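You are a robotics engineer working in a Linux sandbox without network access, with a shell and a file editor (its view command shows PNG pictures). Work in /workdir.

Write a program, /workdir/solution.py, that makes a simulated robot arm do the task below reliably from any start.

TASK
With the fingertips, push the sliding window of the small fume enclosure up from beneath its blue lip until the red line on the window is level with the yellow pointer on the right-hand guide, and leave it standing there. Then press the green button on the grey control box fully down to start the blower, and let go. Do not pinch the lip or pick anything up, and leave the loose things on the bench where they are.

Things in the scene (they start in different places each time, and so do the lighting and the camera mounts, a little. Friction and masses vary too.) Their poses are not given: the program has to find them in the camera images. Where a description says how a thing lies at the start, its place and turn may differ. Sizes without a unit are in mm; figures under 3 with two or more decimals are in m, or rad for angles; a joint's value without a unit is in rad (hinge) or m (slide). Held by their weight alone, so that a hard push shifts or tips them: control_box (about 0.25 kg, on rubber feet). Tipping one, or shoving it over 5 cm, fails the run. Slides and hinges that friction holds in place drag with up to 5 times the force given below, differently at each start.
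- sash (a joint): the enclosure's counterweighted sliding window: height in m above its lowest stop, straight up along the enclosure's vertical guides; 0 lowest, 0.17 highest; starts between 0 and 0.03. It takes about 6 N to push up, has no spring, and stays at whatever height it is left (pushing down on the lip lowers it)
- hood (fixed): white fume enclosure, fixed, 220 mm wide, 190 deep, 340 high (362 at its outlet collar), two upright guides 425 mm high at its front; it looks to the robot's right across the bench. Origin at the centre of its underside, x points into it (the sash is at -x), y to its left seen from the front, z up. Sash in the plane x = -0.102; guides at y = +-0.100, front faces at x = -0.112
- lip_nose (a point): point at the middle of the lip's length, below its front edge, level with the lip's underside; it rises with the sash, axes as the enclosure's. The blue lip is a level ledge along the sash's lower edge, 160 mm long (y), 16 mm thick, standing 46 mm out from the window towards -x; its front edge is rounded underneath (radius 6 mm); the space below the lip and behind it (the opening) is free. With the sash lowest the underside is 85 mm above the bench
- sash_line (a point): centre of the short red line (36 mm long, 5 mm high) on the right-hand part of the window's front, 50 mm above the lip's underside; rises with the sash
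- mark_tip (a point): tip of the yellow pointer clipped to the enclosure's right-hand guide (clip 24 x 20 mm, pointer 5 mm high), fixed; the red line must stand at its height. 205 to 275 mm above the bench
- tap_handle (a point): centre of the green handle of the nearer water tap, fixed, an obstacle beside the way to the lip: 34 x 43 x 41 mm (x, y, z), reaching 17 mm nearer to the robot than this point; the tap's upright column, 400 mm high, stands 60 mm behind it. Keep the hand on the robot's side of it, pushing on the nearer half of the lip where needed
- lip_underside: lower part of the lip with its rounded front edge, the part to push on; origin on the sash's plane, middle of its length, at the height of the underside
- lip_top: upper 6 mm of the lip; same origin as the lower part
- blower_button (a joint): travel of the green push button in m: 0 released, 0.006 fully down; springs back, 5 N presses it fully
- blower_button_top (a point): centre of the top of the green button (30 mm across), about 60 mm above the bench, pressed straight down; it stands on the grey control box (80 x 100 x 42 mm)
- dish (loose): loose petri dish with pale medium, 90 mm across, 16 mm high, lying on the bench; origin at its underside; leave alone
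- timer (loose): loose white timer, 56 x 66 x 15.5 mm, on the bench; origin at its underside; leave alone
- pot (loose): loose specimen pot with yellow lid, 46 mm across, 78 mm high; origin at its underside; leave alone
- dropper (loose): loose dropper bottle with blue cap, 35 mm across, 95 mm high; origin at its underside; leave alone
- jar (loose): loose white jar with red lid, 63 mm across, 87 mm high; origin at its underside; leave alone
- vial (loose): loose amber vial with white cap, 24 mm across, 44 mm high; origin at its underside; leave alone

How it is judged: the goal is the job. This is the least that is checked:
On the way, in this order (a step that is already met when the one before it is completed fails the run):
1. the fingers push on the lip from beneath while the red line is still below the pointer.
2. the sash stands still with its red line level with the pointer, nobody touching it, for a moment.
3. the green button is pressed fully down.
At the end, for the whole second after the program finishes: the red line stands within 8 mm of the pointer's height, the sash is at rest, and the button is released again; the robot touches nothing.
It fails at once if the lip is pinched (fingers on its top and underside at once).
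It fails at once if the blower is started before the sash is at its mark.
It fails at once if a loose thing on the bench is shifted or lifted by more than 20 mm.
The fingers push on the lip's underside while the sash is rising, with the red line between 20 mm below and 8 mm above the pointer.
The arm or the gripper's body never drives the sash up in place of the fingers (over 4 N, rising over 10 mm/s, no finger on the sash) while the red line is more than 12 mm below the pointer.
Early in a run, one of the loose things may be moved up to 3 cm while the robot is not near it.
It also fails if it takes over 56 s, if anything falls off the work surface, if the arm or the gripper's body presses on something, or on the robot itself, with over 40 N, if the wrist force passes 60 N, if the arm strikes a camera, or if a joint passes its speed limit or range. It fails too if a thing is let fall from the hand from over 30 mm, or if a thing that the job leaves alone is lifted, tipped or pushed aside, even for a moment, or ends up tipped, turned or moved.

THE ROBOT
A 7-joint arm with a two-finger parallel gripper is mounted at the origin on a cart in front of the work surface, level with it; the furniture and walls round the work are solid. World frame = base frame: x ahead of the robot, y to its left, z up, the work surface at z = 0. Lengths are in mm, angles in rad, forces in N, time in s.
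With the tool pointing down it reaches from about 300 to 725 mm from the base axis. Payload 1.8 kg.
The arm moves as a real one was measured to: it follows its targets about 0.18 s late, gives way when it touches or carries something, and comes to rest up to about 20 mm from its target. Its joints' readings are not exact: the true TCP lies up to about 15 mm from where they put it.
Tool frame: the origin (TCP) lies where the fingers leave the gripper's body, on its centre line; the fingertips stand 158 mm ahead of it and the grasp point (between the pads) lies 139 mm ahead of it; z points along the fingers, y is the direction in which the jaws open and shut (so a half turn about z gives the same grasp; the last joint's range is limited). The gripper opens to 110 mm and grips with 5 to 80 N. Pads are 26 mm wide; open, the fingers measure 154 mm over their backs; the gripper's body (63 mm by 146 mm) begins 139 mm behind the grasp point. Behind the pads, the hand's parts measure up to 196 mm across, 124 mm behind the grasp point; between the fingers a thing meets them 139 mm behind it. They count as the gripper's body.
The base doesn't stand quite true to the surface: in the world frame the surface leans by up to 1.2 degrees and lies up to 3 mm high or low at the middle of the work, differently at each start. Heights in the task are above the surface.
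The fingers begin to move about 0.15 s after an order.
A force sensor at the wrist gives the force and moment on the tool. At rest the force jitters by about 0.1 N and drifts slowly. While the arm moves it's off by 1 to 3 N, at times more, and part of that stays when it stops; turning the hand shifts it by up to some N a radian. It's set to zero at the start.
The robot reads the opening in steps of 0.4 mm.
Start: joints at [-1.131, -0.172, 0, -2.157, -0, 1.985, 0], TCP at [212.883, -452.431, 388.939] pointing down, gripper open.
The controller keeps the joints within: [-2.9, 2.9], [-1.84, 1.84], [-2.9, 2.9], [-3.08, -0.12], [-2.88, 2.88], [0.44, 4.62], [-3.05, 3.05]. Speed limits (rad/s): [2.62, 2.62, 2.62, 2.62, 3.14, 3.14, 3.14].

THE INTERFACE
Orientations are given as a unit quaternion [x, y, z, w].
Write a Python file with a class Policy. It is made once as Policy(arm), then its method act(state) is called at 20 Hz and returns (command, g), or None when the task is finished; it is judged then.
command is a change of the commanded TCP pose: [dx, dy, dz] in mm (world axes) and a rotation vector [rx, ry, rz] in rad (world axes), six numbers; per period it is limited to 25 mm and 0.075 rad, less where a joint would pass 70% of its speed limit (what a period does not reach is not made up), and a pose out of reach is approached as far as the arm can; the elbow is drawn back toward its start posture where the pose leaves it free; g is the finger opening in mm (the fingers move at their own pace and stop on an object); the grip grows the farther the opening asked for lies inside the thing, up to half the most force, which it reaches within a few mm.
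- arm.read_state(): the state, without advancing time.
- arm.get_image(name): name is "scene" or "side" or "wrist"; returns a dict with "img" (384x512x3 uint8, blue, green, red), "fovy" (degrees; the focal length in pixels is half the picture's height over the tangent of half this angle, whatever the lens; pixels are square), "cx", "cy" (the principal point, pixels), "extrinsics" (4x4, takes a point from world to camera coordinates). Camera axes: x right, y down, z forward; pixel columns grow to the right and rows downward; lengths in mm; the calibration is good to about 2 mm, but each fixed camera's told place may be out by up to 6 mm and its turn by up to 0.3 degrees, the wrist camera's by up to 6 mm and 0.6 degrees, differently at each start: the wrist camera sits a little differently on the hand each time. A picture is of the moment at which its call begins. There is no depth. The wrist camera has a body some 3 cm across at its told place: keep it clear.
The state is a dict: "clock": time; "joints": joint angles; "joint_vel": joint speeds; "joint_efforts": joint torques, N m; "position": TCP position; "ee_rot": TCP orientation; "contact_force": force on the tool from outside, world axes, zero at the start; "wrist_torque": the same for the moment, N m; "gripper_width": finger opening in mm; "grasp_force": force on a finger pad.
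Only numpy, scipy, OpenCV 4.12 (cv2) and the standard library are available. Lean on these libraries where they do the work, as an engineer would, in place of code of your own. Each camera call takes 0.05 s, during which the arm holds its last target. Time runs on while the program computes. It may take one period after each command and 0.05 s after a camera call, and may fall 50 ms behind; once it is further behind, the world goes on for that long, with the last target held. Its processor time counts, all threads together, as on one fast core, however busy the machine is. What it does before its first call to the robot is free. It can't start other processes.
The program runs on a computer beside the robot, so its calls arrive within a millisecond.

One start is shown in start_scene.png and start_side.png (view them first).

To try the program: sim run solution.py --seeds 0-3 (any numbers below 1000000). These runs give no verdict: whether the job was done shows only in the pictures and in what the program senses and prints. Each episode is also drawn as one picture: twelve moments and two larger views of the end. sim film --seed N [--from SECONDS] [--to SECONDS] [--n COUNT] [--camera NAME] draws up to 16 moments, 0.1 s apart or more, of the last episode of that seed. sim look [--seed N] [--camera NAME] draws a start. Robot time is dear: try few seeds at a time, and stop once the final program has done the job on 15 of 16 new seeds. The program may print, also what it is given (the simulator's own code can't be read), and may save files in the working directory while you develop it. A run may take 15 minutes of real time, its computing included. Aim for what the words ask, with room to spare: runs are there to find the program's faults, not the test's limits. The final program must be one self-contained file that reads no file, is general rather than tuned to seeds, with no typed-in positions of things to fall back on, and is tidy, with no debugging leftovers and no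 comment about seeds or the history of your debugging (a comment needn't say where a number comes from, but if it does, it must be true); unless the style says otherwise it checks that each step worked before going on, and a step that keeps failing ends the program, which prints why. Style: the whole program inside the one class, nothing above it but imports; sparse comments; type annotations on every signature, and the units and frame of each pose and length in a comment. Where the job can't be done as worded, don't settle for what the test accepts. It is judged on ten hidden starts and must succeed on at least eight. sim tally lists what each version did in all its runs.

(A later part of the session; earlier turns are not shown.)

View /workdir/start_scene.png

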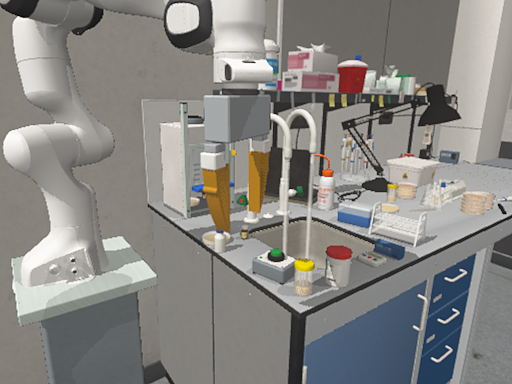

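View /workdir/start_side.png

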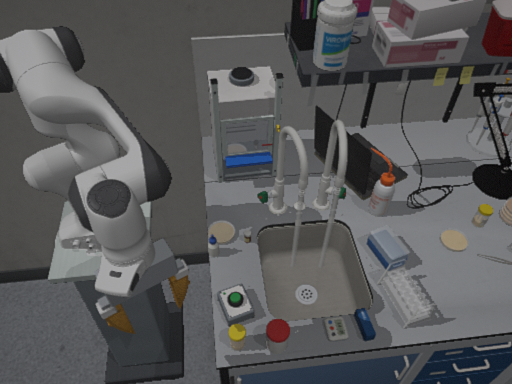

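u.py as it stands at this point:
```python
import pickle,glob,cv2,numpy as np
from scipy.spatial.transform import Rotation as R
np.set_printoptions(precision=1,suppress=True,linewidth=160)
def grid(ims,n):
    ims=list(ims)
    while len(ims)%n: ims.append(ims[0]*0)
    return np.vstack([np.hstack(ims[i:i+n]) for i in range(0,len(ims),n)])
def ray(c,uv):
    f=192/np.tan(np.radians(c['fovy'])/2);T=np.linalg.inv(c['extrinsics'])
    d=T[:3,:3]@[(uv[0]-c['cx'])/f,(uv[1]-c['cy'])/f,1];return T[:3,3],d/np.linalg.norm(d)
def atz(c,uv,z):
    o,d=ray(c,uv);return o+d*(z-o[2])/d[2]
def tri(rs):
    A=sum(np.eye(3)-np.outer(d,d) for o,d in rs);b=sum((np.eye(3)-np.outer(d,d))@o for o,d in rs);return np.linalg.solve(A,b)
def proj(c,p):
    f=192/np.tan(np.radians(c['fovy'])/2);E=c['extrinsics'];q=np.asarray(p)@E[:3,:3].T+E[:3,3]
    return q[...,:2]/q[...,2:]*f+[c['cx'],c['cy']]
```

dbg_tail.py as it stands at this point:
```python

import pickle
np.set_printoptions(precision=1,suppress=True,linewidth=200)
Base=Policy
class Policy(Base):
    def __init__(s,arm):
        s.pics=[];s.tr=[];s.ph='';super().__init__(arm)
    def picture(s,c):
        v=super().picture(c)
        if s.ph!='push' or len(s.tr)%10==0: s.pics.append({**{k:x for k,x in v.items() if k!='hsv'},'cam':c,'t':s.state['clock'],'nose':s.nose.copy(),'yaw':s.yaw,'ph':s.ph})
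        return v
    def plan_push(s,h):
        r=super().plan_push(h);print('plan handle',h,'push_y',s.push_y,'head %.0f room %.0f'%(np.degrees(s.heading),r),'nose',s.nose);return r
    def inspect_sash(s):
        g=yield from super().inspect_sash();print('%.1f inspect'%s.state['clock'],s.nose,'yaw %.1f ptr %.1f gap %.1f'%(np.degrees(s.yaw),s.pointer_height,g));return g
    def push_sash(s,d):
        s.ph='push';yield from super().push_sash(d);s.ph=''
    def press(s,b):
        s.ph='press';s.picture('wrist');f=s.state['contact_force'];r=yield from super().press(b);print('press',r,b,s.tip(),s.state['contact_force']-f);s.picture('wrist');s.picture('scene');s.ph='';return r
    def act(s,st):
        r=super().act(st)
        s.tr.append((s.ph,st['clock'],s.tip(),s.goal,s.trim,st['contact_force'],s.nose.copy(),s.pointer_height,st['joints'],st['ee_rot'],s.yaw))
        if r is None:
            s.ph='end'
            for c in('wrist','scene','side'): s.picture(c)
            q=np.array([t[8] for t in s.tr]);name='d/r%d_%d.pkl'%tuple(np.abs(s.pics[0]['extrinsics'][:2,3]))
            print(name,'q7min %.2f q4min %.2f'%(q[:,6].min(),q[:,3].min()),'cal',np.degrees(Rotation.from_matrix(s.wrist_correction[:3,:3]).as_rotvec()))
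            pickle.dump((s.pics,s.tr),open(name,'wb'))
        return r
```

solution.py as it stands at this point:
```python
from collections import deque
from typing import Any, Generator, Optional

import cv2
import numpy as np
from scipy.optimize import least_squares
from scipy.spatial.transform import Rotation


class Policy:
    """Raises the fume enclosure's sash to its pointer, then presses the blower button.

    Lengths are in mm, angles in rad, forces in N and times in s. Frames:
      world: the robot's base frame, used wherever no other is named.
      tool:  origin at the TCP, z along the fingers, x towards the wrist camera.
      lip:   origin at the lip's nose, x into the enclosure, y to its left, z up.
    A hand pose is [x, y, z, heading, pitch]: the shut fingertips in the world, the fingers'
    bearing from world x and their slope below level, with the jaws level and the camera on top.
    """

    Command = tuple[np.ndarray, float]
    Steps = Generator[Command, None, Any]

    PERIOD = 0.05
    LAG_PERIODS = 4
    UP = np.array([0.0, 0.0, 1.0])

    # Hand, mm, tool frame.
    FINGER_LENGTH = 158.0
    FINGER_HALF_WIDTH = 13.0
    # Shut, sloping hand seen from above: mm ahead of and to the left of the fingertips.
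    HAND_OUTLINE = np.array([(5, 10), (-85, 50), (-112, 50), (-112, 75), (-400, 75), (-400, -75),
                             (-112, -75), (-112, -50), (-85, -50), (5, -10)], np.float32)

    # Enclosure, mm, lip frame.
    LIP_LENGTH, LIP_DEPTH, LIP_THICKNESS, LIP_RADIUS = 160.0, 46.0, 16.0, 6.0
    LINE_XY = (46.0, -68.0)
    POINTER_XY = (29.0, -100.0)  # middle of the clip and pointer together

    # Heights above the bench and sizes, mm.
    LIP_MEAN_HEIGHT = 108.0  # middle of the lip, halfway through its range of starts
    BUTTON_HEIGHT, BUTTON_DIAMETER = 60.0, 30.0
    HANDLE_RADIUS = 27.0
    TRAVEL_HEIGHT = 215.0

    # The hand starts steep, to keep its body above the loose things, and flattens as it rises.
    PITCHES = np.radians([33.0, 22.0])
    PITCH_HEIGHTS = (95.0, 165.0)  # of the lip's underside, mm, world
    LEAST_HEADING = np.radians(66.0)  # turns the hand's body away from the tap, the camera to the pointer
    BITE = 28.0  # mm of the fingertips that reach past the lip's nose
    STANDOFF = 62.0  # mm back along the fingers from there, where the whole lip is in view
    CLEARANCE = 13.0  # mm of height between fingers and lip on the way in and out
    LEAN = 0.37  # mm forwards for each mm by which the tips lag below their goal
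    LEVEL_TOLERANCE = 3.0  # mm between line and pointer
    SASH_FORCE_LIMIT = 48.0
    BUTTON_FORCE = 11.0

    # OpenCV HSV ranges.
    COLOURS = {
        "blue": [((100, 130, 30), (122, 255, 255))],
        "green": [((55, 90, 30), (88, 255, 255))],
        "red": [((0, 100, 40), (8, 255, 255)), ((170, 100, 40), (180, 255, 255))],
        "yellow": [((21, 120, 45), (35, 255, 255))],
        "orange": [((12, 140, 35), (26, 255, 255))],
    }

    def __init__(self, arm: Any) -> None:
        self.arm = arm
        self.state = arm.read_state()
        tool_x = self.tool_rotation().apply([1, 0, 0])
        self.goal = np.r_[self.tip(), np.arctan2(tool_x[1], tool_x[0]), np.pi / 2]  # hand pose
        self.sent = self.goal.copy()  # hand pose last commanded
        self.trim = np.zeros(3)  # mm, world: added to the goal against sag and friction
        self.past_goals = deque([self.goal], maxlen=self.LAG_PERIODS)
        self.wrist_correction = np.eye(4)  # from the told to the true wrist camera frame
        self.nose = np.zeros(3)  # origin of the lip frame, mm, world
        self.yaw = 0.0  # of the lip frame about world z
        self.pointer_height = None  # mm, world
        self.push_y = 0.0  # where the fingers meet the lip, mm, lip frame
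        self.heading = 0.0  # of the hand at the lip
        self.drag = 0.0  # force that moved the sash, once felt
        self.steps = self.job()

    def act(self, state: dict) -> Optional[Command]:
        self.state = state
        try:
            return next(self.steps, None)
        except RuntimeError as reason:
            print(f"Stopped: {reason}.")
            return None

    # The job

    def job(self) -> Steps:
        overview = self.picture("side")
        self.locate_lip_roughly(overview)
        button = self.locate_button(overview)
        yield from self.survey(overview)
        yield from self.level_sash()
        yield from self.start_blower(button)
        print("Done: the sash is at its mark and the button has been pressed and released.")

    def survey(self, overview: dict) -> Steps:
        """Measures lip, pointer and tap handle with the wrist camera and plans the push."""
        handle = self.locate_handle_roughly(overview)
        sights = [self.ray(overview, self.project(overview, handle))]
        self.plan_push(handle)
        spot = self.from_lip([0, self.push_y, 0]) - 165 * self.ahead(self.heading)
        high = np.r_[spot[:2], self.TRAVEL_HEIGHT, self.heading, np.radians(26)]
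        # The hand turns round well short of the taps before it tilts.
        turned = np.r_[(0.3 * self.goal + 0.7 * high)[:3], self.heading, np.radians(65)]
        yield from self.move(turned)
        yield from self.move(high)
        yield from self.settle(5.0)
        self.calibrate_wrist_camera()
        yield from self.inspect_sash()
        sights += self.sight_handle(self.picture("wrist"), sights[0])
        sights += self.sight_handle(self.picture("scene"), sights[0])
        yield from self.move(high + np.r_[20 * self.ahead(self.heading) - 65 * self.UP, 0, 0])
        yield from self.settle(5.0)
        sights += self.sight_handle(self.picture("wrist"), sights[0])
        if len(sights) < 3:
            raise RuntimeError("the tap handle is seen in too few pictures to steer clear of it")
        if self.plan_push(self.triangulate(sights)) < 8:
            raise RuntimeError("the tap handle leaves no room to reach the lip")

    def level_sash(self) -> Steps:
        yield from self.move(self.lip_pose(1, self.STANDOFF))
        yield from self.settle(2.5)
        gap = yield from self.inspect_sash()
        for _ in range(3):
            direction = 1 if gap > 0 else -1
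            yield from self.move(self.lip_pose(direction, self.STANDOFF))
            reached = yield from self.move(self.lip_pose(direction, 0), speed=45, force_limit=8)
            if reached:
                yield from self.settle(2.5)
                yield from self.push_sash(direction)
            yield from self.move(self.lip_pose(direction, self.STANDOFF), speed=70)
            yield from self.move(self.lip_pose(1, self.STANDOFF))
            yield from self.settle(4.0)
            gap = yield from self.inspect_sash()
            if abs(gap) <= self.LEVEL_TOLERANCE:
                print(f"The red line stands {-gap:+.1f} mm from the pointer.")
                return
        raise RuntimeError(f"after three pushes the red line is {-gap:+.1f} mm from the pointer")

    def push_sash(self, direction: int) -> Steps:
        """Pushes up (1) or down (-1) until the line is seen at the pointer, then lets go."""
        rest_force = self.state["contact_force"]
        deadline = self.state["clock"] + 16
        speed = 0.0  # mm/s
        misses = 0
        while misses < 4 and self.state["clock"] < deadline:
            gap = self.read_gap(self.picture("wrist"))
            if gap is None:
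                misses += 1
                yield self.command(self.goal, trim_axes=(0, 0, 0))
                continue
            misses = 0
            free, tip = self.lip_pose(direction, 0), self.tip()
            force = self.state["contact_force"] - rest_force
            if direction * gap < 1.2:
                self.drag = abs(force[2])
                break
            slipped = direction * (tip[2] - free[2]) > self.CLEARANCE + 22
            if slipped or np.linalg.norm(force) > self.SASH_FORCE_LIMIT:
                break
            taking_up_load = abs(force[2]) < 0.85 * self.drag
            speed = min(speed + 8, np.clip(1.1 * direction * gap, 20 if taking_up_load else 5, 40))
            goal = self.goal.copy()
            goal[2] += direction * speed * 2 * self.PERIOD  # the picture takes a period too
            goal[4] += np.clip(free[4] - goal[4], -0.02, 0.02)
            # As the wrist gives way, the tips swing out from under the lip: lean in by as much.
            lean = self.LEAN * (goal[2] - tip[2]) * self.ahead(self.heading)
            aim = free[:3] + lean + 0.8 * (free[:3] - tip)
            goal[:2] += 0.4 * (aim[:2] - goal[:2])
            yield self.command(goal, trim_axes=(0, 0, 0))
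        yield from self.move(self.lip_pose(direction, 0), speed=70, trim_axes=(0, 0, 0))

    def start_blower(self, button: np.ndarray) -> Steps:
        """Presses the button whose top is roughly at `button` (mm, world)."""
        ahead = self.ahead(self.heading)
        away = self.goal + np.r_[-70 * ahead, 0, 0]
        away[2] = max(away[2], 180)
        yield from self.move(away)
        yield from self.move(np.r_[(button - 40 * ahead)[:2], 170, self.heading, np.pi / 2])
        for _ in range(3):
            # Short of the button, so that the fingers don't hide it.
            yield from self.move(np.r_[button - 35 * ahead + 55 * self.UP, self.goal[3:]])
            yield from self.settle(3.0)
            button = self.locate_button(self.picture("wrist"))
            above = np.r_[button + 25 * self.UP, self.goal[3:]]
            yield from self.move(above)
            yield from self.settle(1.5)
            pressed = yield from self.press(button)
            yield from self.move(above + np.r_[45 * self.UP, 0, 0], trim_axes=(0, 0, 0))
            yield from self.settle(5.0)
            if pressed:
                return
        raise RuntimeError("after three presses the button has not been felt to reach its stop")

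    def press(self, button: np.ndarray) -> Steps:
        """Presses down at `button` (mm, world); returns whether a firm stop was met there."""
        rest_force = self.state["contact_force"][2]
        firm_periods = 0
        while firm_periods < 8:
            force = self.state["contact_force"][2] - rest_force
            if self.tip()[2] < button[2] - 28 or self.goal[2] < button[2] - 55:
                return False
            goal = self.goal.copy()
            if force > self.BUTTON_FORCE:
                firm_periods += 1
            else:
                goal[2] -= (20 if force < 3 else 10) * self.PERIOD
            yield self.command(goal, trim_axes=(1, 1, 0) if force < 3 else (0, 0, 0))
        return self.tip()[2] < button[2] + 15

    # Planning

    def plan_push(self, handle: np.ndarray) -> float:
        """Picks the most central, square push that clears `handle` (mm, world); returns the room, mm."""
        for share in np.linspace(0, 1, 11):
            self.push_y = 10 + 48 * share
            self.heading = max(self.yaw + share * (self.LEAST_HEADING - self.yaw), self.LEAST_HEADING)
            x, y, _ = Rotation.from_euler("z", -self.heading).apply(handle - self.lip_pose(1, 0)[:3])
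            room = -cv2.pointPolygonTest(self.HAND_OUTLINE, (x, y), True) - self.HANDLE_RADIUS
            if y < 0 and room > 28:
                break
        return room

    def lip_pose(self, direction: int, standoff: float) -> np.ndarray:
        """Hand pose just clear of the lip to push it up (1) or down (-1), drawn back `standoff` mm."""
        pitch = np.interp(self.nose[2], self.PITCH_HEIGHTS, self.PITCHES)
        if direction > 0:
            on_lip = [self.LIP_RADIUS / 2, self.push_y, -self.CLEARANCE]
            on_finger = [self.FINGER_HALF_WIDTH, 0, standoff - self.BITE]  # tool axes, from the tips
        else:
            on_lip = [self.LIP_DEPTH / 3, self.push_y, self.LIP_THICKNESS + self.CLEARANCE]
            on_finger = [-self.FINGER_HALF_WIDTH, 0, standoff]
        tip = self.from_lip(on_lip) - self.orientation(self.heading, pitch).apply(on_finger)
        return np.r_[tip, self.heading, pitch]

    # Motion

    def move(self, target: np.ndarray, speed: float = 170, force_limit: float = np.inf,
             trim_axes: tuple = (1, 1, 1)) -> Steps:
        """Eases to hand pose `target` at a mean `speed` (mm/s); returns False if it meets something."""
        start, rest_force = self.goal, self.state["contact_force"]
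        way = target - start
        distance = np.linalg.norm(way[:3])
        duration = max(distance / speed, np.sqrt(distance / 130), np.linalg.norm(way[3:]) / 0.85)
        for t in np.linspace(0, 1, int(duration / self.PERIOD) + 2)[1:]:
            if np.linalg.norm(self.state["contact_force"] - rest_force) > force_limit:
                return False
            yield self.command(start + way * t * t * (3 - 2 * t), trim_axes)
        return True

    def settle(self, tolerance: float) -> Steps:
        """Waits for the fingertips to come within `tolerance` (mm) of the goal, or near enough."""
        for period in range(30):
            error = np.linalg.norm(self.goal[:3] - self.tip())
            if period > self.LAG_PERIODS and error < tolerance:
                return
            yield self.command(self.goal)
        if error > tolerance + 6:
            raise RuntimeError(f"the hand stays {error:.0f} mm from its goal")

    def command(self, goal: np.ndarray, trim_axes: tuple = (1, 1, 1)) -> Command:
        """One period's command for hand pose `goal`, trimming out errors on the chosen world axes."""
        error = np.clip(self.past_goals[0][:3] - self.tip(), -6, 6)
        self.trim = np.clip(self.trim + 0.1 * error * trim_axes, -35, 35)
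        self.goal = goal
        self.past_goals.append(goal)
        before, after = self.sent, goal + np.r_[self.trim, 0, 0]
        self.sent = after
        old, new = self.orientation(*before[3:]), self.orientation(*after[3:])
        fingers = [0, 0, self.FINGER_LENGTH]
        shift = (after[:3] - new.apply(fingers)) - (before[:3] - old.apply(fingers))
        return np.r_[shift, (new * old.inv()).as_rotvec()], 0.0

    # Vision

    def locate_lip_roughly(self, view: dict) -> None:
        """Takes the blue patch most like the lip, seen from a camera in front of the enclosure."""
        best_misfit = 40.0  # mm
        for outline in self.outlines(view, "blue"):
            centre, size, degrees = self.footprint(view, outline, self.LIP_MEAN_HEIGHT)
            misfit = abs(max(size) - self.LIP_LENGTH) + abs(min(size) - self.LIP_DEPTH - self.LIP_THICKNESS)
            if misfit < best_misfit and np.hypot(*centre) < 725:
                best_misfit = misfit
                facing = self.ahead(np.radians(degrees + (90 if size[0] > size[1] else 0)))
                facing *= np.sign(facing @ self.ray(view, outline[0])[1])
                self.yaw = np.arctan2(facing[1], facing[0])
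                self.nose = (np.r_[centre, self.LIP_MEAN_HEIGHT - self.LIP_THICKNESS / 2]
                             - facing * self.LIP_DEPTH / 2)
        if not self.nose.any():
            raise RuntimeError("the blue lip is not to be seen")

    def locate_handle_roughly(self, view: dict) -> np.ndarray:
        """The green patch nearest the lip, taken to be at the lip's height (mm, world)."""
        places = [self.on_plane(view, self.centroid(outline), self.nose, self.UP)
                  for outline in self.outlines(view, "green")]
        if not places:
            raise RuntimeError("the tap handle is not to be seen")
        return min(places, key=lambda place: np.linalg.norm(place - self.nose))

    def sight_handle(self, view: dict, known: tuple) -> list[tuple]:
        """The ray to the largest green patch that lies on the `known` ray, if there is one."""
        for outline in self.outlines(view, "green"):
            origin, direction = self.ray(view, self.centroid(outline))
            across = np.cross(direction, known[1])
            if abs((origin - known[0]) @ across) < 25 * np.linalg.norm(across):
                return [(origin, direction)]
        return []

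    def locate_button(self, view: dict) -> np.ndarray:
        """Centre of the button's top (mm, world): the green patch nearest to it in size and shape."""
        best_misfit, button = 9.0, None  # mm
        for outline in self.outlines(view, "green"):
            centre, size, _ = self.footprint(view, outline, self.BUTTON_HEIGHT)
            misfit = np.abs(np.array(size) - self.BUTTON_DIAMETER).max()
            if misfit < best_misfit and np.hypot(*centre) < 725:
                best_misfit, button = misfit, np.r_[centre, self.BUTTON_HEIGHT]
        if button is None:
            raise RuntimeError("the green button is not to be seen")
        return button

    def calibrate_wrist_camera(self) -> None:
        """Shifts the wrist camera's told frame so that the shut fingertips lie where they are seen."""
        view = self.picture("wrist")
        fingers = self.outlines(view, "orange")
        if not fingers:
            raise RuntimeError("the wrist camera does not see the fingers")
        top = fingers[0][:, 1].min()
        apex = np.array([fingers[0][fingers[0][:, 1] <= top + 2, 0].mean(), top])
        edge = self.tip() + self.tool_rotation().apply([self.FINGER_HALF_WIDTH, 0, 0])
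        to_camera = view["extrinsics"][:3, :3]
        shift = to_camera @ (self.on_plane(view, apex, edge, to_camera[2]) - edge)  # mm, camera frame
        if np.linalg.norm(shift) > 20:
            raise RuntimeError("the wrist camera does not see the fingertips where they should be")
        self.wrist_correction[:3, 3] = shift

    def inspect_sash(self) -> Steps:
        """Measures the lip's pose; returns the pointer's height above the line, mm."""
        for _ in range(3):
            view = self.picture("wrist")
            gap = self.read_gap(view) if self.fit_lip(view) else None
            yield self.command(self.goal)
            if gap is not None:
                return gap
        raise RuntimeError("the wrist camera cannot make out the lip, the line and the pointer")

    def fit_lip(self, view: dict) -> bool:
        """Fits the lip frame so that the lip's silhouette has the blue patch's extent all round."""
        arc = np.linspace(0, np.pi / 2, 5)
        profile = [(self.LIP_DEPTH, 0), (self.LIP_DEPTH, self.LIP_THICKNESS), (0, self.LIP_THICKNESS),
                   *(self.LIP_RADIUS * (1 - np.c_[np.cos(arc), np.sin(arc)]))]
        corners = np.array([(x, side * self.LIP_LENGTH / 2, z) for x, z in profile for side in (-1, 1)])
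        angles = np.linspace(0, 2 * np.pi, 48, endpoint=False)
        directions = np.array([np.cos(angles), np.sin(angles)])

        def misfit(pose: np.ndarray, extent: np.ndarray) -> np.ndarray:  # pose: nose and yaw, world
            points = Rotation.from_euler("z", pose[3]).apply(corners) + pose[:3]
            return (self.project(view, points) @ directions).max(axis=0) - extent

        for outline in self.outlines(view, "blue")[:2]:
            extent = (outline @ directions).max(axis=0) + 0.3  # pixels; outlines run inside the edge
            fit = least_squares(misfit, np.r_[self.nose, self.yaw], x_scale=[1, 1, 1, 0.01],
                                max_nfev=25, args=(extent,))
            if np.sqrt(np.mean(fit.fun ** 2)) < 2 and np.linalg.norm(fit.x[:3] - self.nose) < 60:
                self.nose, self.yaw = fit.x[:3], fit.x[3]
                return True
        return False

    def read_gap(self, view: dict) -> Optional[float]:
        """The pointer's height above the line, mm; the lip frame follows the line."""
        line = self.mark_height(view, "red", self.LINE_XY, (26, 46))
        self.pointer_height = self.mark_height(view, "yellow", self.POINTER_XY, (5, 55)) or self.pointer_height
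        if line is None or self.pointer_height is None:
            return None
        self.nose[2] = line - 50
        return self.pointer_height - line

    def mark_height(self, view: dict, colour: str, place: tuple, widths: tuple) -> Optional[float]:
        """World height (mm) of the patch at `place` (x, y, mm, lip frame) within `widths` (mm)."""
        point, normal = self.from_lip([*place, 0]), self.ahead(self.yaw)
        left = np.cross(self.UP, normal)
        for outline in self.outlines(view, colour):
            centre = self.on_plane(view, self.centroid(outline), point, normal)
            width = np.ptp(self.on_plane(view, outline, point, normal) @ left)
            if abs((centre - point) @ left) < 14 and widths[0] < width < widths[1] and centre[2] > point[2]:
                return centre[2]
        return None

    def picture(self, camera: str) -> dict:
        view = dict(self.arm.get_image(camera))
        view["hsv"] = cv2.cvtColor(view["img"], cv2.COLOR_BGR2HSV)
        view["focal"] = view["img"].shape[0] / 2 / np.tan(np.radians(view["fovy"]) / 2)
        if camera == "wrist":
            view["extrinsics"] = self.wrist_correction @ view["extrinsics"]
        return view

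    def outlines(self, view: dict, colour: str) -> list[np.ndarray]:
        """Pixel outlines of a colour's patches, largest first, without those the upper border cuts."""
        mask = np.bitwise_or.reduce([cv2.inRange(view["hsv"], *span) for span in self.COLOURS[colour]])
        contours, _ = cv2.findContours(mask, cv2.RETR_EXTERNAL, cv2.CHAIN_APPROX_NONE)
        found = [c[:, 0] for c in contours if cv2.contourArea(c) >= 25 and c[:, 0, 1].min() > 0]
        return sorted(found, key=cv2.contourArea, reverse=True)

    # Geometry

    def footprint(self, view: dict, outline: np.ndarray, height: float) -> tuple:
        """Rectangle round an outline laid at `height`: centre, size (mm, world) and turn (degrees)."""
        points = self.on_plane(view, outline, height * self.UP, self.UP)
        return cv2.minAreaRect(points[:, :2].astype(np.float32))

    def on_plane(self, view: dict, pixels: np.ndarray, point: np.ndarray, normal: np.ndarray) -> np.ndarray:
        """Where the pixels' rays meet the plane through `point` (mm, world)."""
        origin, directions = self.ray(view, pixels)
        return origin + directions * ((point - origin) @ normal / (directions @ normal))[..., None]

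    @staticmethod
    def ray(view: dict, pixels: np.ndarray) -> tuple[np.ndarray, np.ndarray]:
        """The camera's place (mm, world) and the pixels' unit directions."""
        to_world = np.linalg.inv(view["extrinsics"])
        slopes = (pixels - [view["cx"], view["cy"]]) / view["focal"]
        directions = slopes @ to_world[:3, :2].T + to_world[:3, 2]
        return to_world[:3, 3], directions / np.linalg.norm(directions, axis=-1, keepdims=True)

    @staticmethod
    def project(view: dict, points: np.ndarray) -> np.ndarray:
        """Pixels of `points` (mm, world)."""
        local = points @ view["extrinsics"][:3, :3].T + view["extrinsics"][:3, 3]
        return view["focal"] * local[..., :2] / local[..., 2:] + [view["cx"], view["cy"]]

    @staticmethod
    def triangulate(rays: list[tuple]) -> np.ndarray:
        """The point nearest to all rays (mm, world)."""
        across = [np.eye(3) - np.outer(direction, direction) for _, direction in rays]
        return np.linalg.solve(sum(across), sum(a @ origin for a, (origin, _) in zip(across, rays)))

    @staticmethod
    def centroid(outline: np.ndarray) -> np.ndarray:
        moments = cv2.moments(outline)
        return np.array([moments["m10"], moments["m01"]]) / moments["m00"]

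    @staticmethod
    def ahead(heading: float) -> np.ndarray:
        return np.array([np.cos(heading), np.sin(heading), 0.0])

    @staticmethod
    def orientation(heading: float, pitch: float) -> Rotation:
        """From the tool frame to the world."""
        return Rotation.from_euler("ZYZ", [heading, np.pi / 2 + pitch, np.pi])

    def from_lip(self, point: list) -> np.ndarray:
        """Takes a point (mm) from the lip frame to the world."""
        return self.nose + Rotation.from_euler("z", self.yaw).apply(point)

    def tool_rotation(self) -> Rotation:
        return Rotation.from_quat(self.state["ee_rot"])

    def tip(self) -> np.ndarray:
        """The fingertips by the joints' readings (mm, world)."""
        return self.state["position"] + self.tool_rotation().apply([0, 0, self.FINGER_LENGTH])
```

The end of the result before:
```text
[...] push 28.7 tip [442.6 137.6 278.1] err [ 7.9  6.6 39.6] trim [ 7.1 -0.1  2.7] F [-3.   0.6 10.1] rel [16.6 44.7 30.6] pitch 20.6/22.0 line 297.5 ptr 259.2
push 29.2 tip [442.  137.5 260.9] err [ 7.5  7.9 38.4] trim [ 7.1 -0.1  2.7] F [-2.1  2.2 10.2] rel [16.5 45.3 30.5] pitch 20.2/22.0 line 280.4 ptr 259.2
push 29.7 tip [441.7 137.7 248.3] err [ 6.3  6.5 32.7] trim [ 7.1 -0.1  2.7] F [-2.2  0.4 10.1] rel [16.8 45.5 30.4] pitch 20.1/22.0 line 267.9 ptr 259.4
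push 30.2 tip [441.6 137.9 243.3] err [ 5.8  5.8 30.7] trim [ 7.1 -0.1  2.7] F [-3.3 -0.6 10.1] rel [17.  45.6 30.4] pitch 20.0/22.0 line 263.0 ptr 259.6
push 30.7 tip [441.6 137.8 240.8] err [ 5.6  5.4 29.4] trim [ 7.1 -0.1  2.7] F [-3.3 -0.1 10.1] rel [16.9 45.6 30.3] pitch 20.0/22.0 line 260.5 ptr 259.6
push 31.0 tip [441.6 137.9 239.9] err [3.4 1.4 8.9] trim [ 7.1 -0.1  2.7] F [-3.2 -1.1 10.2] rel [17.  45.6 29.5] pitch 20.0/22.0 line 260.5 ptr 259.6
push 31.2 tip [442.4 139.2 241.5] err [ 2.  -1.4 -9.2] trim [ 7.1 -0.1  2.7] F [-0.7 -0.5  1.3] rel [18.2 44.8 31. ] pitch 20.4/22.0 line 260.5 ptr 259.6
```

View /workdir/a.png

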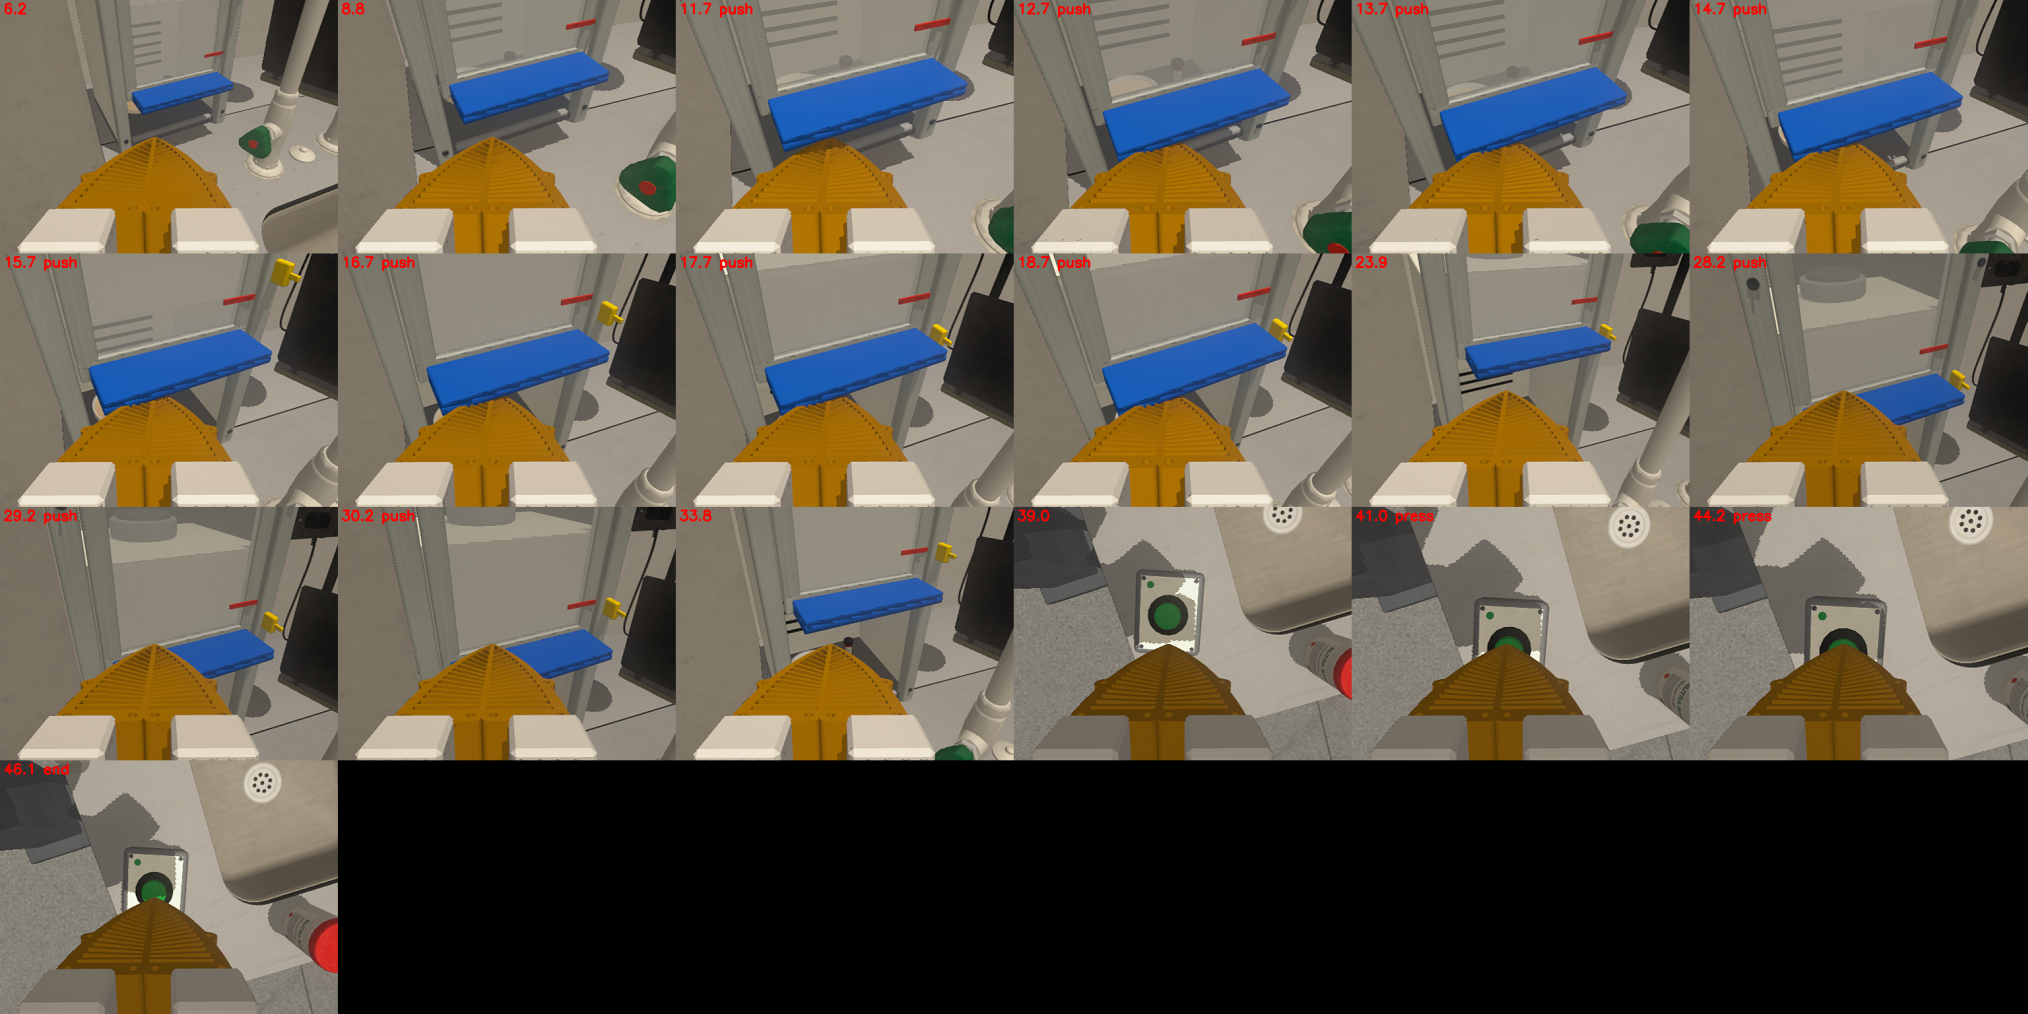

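```bash
cd /workdir; python3 - <<'E'
s=open('solution.py').read()
def rep(a,b):
    global s
    assert s.count(a)==1,a
    s=s.replace(a,b)
rep('''        while misses < 4 and self.state["clock"] < deadline:
            gap = self.read_gap(self.picture("wrist"))
            if gap is None:
                misses += 1
                yield self.command(self.goal, trim_axes=(0, 0, 0))
                continue
            misses = 0
''','''        while misses < 10 and self.state["clock"] < deadline:
            seen = self.read_gap(self.picture("wrist"))
            gap, misses = (gap, misses + 1) if seen is None else (seen, 0)
''')
rep('''direction: int) -> Steps:
        """Pushes up (1) or down (-1) until the line is seen at the pointer, then lets go."""''','''direction: int, gap: float) -> Steps:
        """Pushes up (1) or down (-1) until the `gap` (mm) from line to pointer closes, then lets go."""''')
rep("self.push_sash(direction)","self.push_sash(direction, gap)")
rep('''            lean = self.LEAN * (goal[2] - tip[2]) * self.ahead(self.heading)
''','''            lean = np.interp(goal[2] - tip[2], self.LEAN_LAGS, self.LEANS) * self.ahead(self.yaw)
''')
rep("    LEAN = 0.37  # mm forwards for each mm by which the tips lag below their goal\n","    LEAN_LAGS = (-160, 0, 40, 160)  # mm by which the loaded tips lag below their goal\n    LEANS = (-55, 0, 21, 58)  # mm towards the window at those lags\n")
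rep("        firm_periods = 0\n","        touch_height = self.tip()[2]  # mm, world\n        firm_periods = 0\n")
rep('''            goal = self.goal.copy()
            if force > self.BUTTON''','''            if force < 1.5:
                touch_height = self.tip()[2]
            goal = self.goal.copy()
            if force > self.BUTTON''')
rep('''        return self.tip()[2] < button[2] + 15
''','''        travel = touch_height - self.tip()[2]  # mm
        print(f"The button gave {travel:.1f} mm and stopped at {force:.0f} N.")
        return travel > 2.5
''')
rep("returns whether a firm stop was met there","returns whether it gave way and then met a firm stop")
rep("line - 50","line - self.LINE_Z")
rep("    LINE_XY = (46.0, -68.0)","    LINE_XY, LINE_Z = (46.0, -68.0), 50.0")
open('solution.py','w').write(s)
E
sed -i 's/def push_sash(s,d)/def push_sash(s,d,g)/; s/push_sash(d)/push_sash(d,g)/; s/np.degrees(Rotation.from_matrix(s.wrist_correction\[:3,:3\]).as_rotvec())/s.wrist_correction[:3,3]/' dbg_tail.py
cat > c.py <<'E'
from u import *
import sys
C=[]
for f in sys.argv[1:]:
    P,T=pickle.load(open(f,'rb'));pu=[t for t in T if t[0]=='push'];ld=[t for t in pu if (t[5]-pu[0][5])[2]<-5]
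    rel=np.array([R.from_euler('z',-t[10]).apply(t[2]-t[6]) for t in ld]);print(f,'bite',rel[:,0].min().round(),rel[:,0].max().round(),'y',rel[:,1].mean().round())
    F=np.array([t[5] for t in T]);free=np.array([not any(x[0] for x in T[max(i-12,0):i+5]) for i in range(len(T)-4)]);print('  largest free force step',np.linalg.norm(F[4:]-F[:-4],axis=1)[free].max().round(1))
    for p in P[-2:]:
        Rh=R.from_euler('z',p['yaw']);o=[]
        for xy,sc in(((46,-68),lambda b,g,r:r-np.maximum(g,b)-abs(g-b)-12),((29,-100),lambda b,g,r:np.minimum(r,g)-b-30)):
            w=p['nose']+Rh.apply([*xy,50]);u,v=proj(p,w).round().astype(int);a=np.maximum(sc(*p['img'][v-9:v+10,u-9:u+10].astype(float).transpose(2,0,1)),0)
            m=cv2.moments(a);uv=(u-9+m['m10']/(m['m00']+1e-9),v-9+m['m01']/(m['m00']+1e-9));oo,d=ray(p,uv);n=Rh.apply([1,0,0]);o.append((oo+d*((w-oo)@n)/(d@n))[2])
        print('  ',p['cam'],'line-ptr %.1f'%(o[0]-o[1]));C.append(cv2.resize(p['img'][v-25:v+25,u-35:u+15],None,fx=8,fy=8,interpolation=2))
cv2.imwrite('a.png',grid(C[::2]+C[1::2],len(C)//2))
E
rm d/r*; cat solution.py dbg_tail.py > dbg.py; sim run dbg.py --seeds 1,5,6,7; python3 c.py d/r*
```

View /workdir/a.png

```text
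seed 1: ran (33.7 s)
  peaks (forces smoothed over 0.04 s; joint_speed as a share of its limit): {'wrist_N': 17.12, 'joint_speed': 0.36}
  printed:
    plan handle [536.6   4.9 100. ] push_y 53.2 head 69 room 38 nose [489.2 120.2 100. ]
    4.8 inspect [484.  123.9  90.2] yaw 93.2 ptr 255.1 gap 114.9
    plan handle [532.7  12.4  90.6] push_y 48.400000000000006 head 71 room 30 nose [484.  123.9  90.2]
    8.9 inspect [485.6 121.1  97.2] yaw 94.0 ptr 255.1 gap 107.8
    19.9 inspect [487.1 124.  209.1] yaw 93.0 ptr 258.8 gap -0.3
    The red line stands +0.3 mm from the pointer.
    The button gave 6.8 mm and stopped at 12 N.
    press True [ 406.8 -313.9   60. ] [ 408.7 -315.3   62.2] [-1.9  3.4 12. ]
    Done: the sash is at its mark and the button has been pressed and released.
    d/r514_102.pkl q7min -2.66 q4min -2.69 cal [-4.5  2.9  0. ]
seed 5: ran (31.9 s)
  peaks (forces smoothed over 0.04 s; joint_speed as a share of its limit): {'wrist_N': 12.38, 'joint_speed': 0.36}
  printed:
    plan handle [530.7  12.9 100. ] push_y 58.0 head 66 room 32 nose [507.2  94.9 100. ]
    4.8 inspect [508.9 100.1  77.7] yaw 83.8 ptr 227.2 gap 99.6
    plan handle [527.5  11.7  91.6] push_y 58.0 head 66 room 23 nose [508.9 100.1  77.7]
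    8.8 inspect [511.   98.1  84.1] yaw 84.6 ptr 227.2 gap 93.1
    18.8 inspect [510.3  97.7 182.2] yaw 84.0 ptr 232.1 gap -0.1
    The red line stands +0.1 mm from the pointer.
    The button gave 6.8 mm and stopped at 12 N.
    press True [ 426.9 -254.5   60. ] [ 429.3 -256.1   56. ] [-3.1  1.9 12. ]
    Done: the sash is at its mark and the button has been pressed and released.
    d/r506_135.pkl q7min -2.69 q4min -2.69 cal [ 1.2 -4.9  0. ]
seed 6: ran (31.35 s)
  peaks (forces smoothed over 0.04 s; joint_speed as a share of its limit): {'wrist_N': 13.47, 'joint_speed': 0.34}
  printed:
    plan handle [541.6  17.2 100. ] push_y 58.0 head 66 room 24 nose [534.4 174.6 100. ]
    4.7 inspect [527.8 154.8 101.9] yaw 85.0 ptr 251.5 gap 99.6
    plan handle [532.7  12.1  97.8] push_y 58.0 head 66 room 16 nose [527.8 154.8 101.9]
    8.6 inspect [529.3 154.6 107.4] yaw 85.7 ptr 251.5 gap 94.1
    18.6 inspect [530.2 155.  205. ] yaw 84.6 ptr 254.8 gap -0.2
    The red line stands +0.2 mm from the pointer.
    The button gave 6.2 mm and stopped at 12 N.
    press True [ 423.2 -226.9   60. ] [ 425.4 -227.5   63.2] [-2.7  2.4 12. ]
    Done: the sash is at its mark and the button has been pressed and released.
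    d/r519_139.pkl q7min -2.65 q4min -2.72 cal [ 1.2  1.7 -0. ]
seed 7: ran (31.4 s)
  peaks (forces smoothed over 0.04 s; joint_speed as a share of its limit): {'wrist_N': 13.61, 'joint_speed': 0.35}
  printed:
    plan handle [528.9  14.3 100. ] push_y 43.6 head 72 room 35 nose [476.7 158.4 100. ]
    4.9 inspect [476.1 133.5 107.1] yaw 84.7 ptr 206.3 gap 49.2
    plan handle [525.9   8.7  96.9] push_y 48.400000000000006 head 70 room 36 nose [476.1 133.5 107.1]
    8.4 inspect [478.1 135.1 111.9] yaw 85.4 ptr 206.3 gap 44.4
    17.8 inspect [477.  135.5 159.4] yaw 85.1 ptr 209.3 gap -0.2
    The red line stands +0.2 mm from the pointer.
    The button gave 6.5 mm and stopped at 12 N.
    press True [ 426.  -289.4   60. ] [ 428.4 -291.1   57.1] [-1.  3. 12.]
    Done: the sash is at its mark and the button has been pressed and released.
    d/r515_113.pkl q7min -2.67 q4min -2.74 cal [-1.8  1.1  0. ]
seed 1 drawn, picture: /workdir/pics/film_20_1.png
seed 5 drawn, picture: /workdir/pics/film_20_5.png
seed 6 drawn, picture: /workdir/pics/film_20_6.png
seed 7 drawn, picture: /workdir/pics/film_20_7.png
4 run
d/r506_135.pkl bite 20.0 24.0 y 47.0
  largest free force step 3.7
   scene line-ptr -34.0
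   side line-ptr -8.5
d/r514_102.pkl bite 16.0 21.0 y 34.0
  largest free force step 3.5
   scene line-ptr 0.5
   side line-ptr -3.9
d/r515_113.pkl bite 21.0 25.0 y 38.0
  largest free force step 4.1
   scene line-ptr -0.8
   side line-ptr -4.7
d/r519_139.pkl bite 22.0 25.0 y 46.0
  largest free force step 4.2
   scene line-ptr -32.0
   side line-ptr -7.7
```

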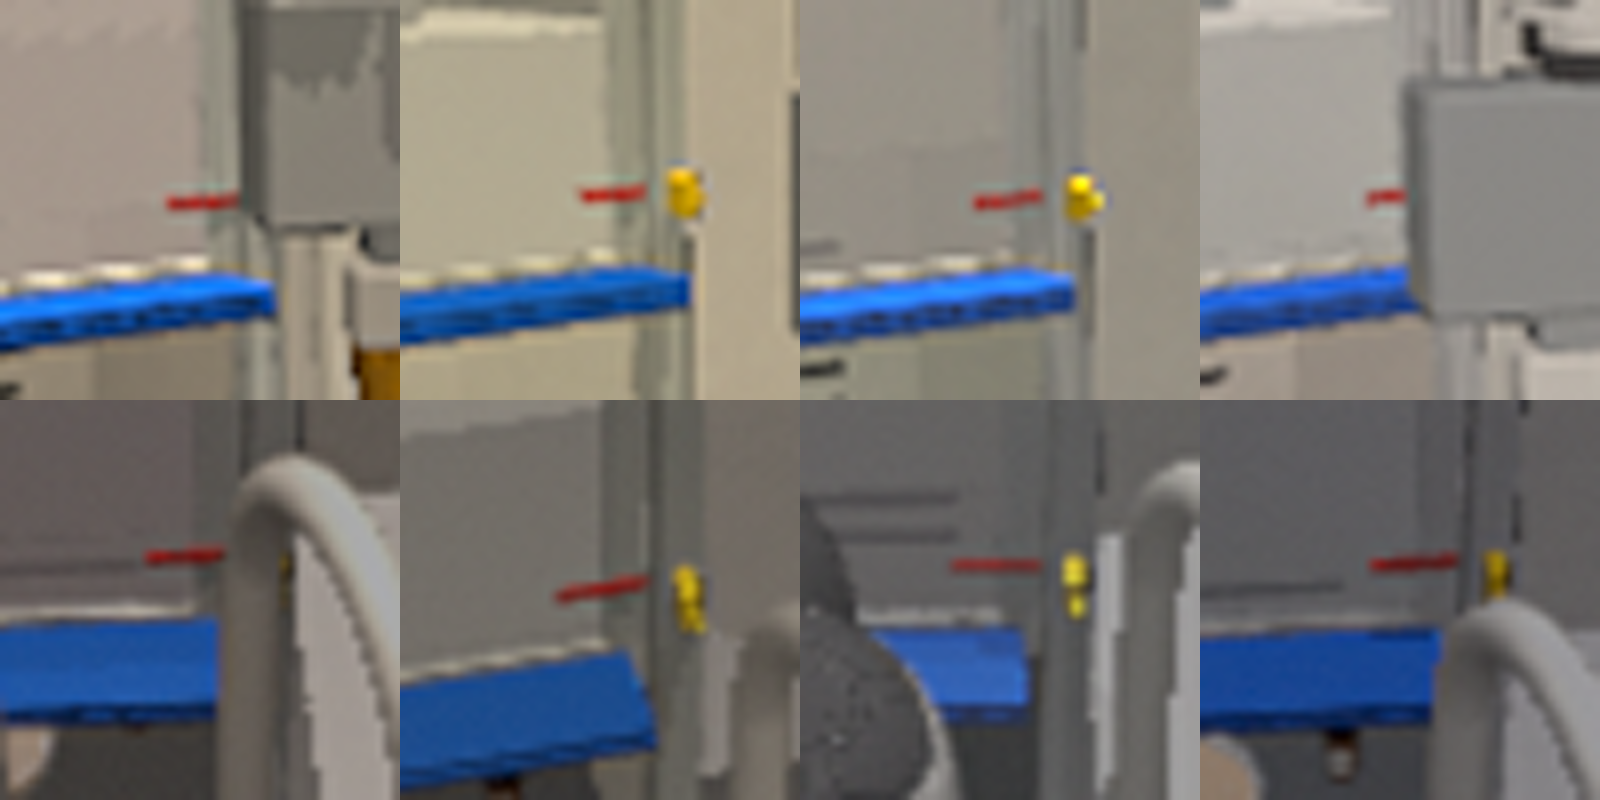

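```bash
cd /workdir; : > looks.txt; time (for s in 5 6 $(seq 100 169); do echo $s $(sim look --seed $s --camera side | cut -d' ' -f2) >> looks.txt; done); cat > l.py <<'E'
from u import *
o=[]
for l in open('looks.txt'):
    s,f=l.split()[:2];im=cv2.imread(f);h=cv2.cvtColor(im,cv2.COLOR_BGR2HSV)
    def blob(lo,hi):
        m=cv2.inRange(h,lo,hi);m[:100]=0;m[240:]=0;m[:,325:]=0
        return max(cv2.findContours(m,0,1)[0],key=cv2.contourArea)
    b=blob((100,130,30),(122,255,255));g=blob((55,90,30),(88,255,255))[:,0].mean(0);r=cv2.minAreaRect(b)
    o.append((int(s),b[:,0,0].min()-g[0],r[0][1]-g[1],max(r[1]),(r[2]+45)%90-45,cv2.putText(cv2.resize(cv2.getRectSubPix(im,(110,110),(g[0],g[1]-35)),None,fx=3,fy=3),s,(5,25),0,1,(0,0,255),2)))
o.sort(key=lambda x:-(x[1]+.3*x[2]))
for x in o[:12]+o[-6:]: print(x[0],np.array(x[1:5]))
A=np.array([x[:5] for x in o]);print([(A[A[:,i].argmin(),[0,i]],A[A[:,i].argmax(),[0,i]]) for i in (1,2,3,4)])
cv2.imwrite('a.png',grid([x[5] for x in o[:12]+o[-6:]],6))
E
python3 l.py
```

View /workdir/a.png

```text
152 [-26.5 -29.2  40.5  -4.9]
158 [-30.5 -23.3  43.6  -5.7]
163 [-29.  -29.2  43.   -8.1]
116 [-29.8 -31.7  44.8  -7.8]
120 [-28.9 -34.7  42.2  -7.6]
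101 [-30.5 -33.   44.7  -3.2]
5 [-33.5 -23.5  46.5  -2.7]
111 [-30.6 -33.5  45.   -5.7]
162 [-30.5 -34.1  45.2  -7.4]
117 [-32.2 -29.5  45.4  -2.9]
105 [-29.8 -38.4  42.9  -5.2]
138 [-31.5 -34.1  44.7  -9.5]
155 [-48.8 -34.6  48.   -4.8]
156 [-54.9 -15.   49.1   2.6]
164 [-55.9 -18.3  48.    0. ]
150 [-56.4 -26.   48.1  -4.2]
112 [-56.7 -26.5  48.    2.4]
167 [-56.5 -26.9  48.    0. ]
[(array([112. , -56.7]), array([152. , -26.5])), (array([165. , -41.7]), array([156., -15.])), (array([152. ,  40.5]), array([118. ,  49.1])), (array([135. , -10.4]), array([156. ,   2.6]))]

real	3m23.736s
user	0m2.325s
sys	0m0.861s
```

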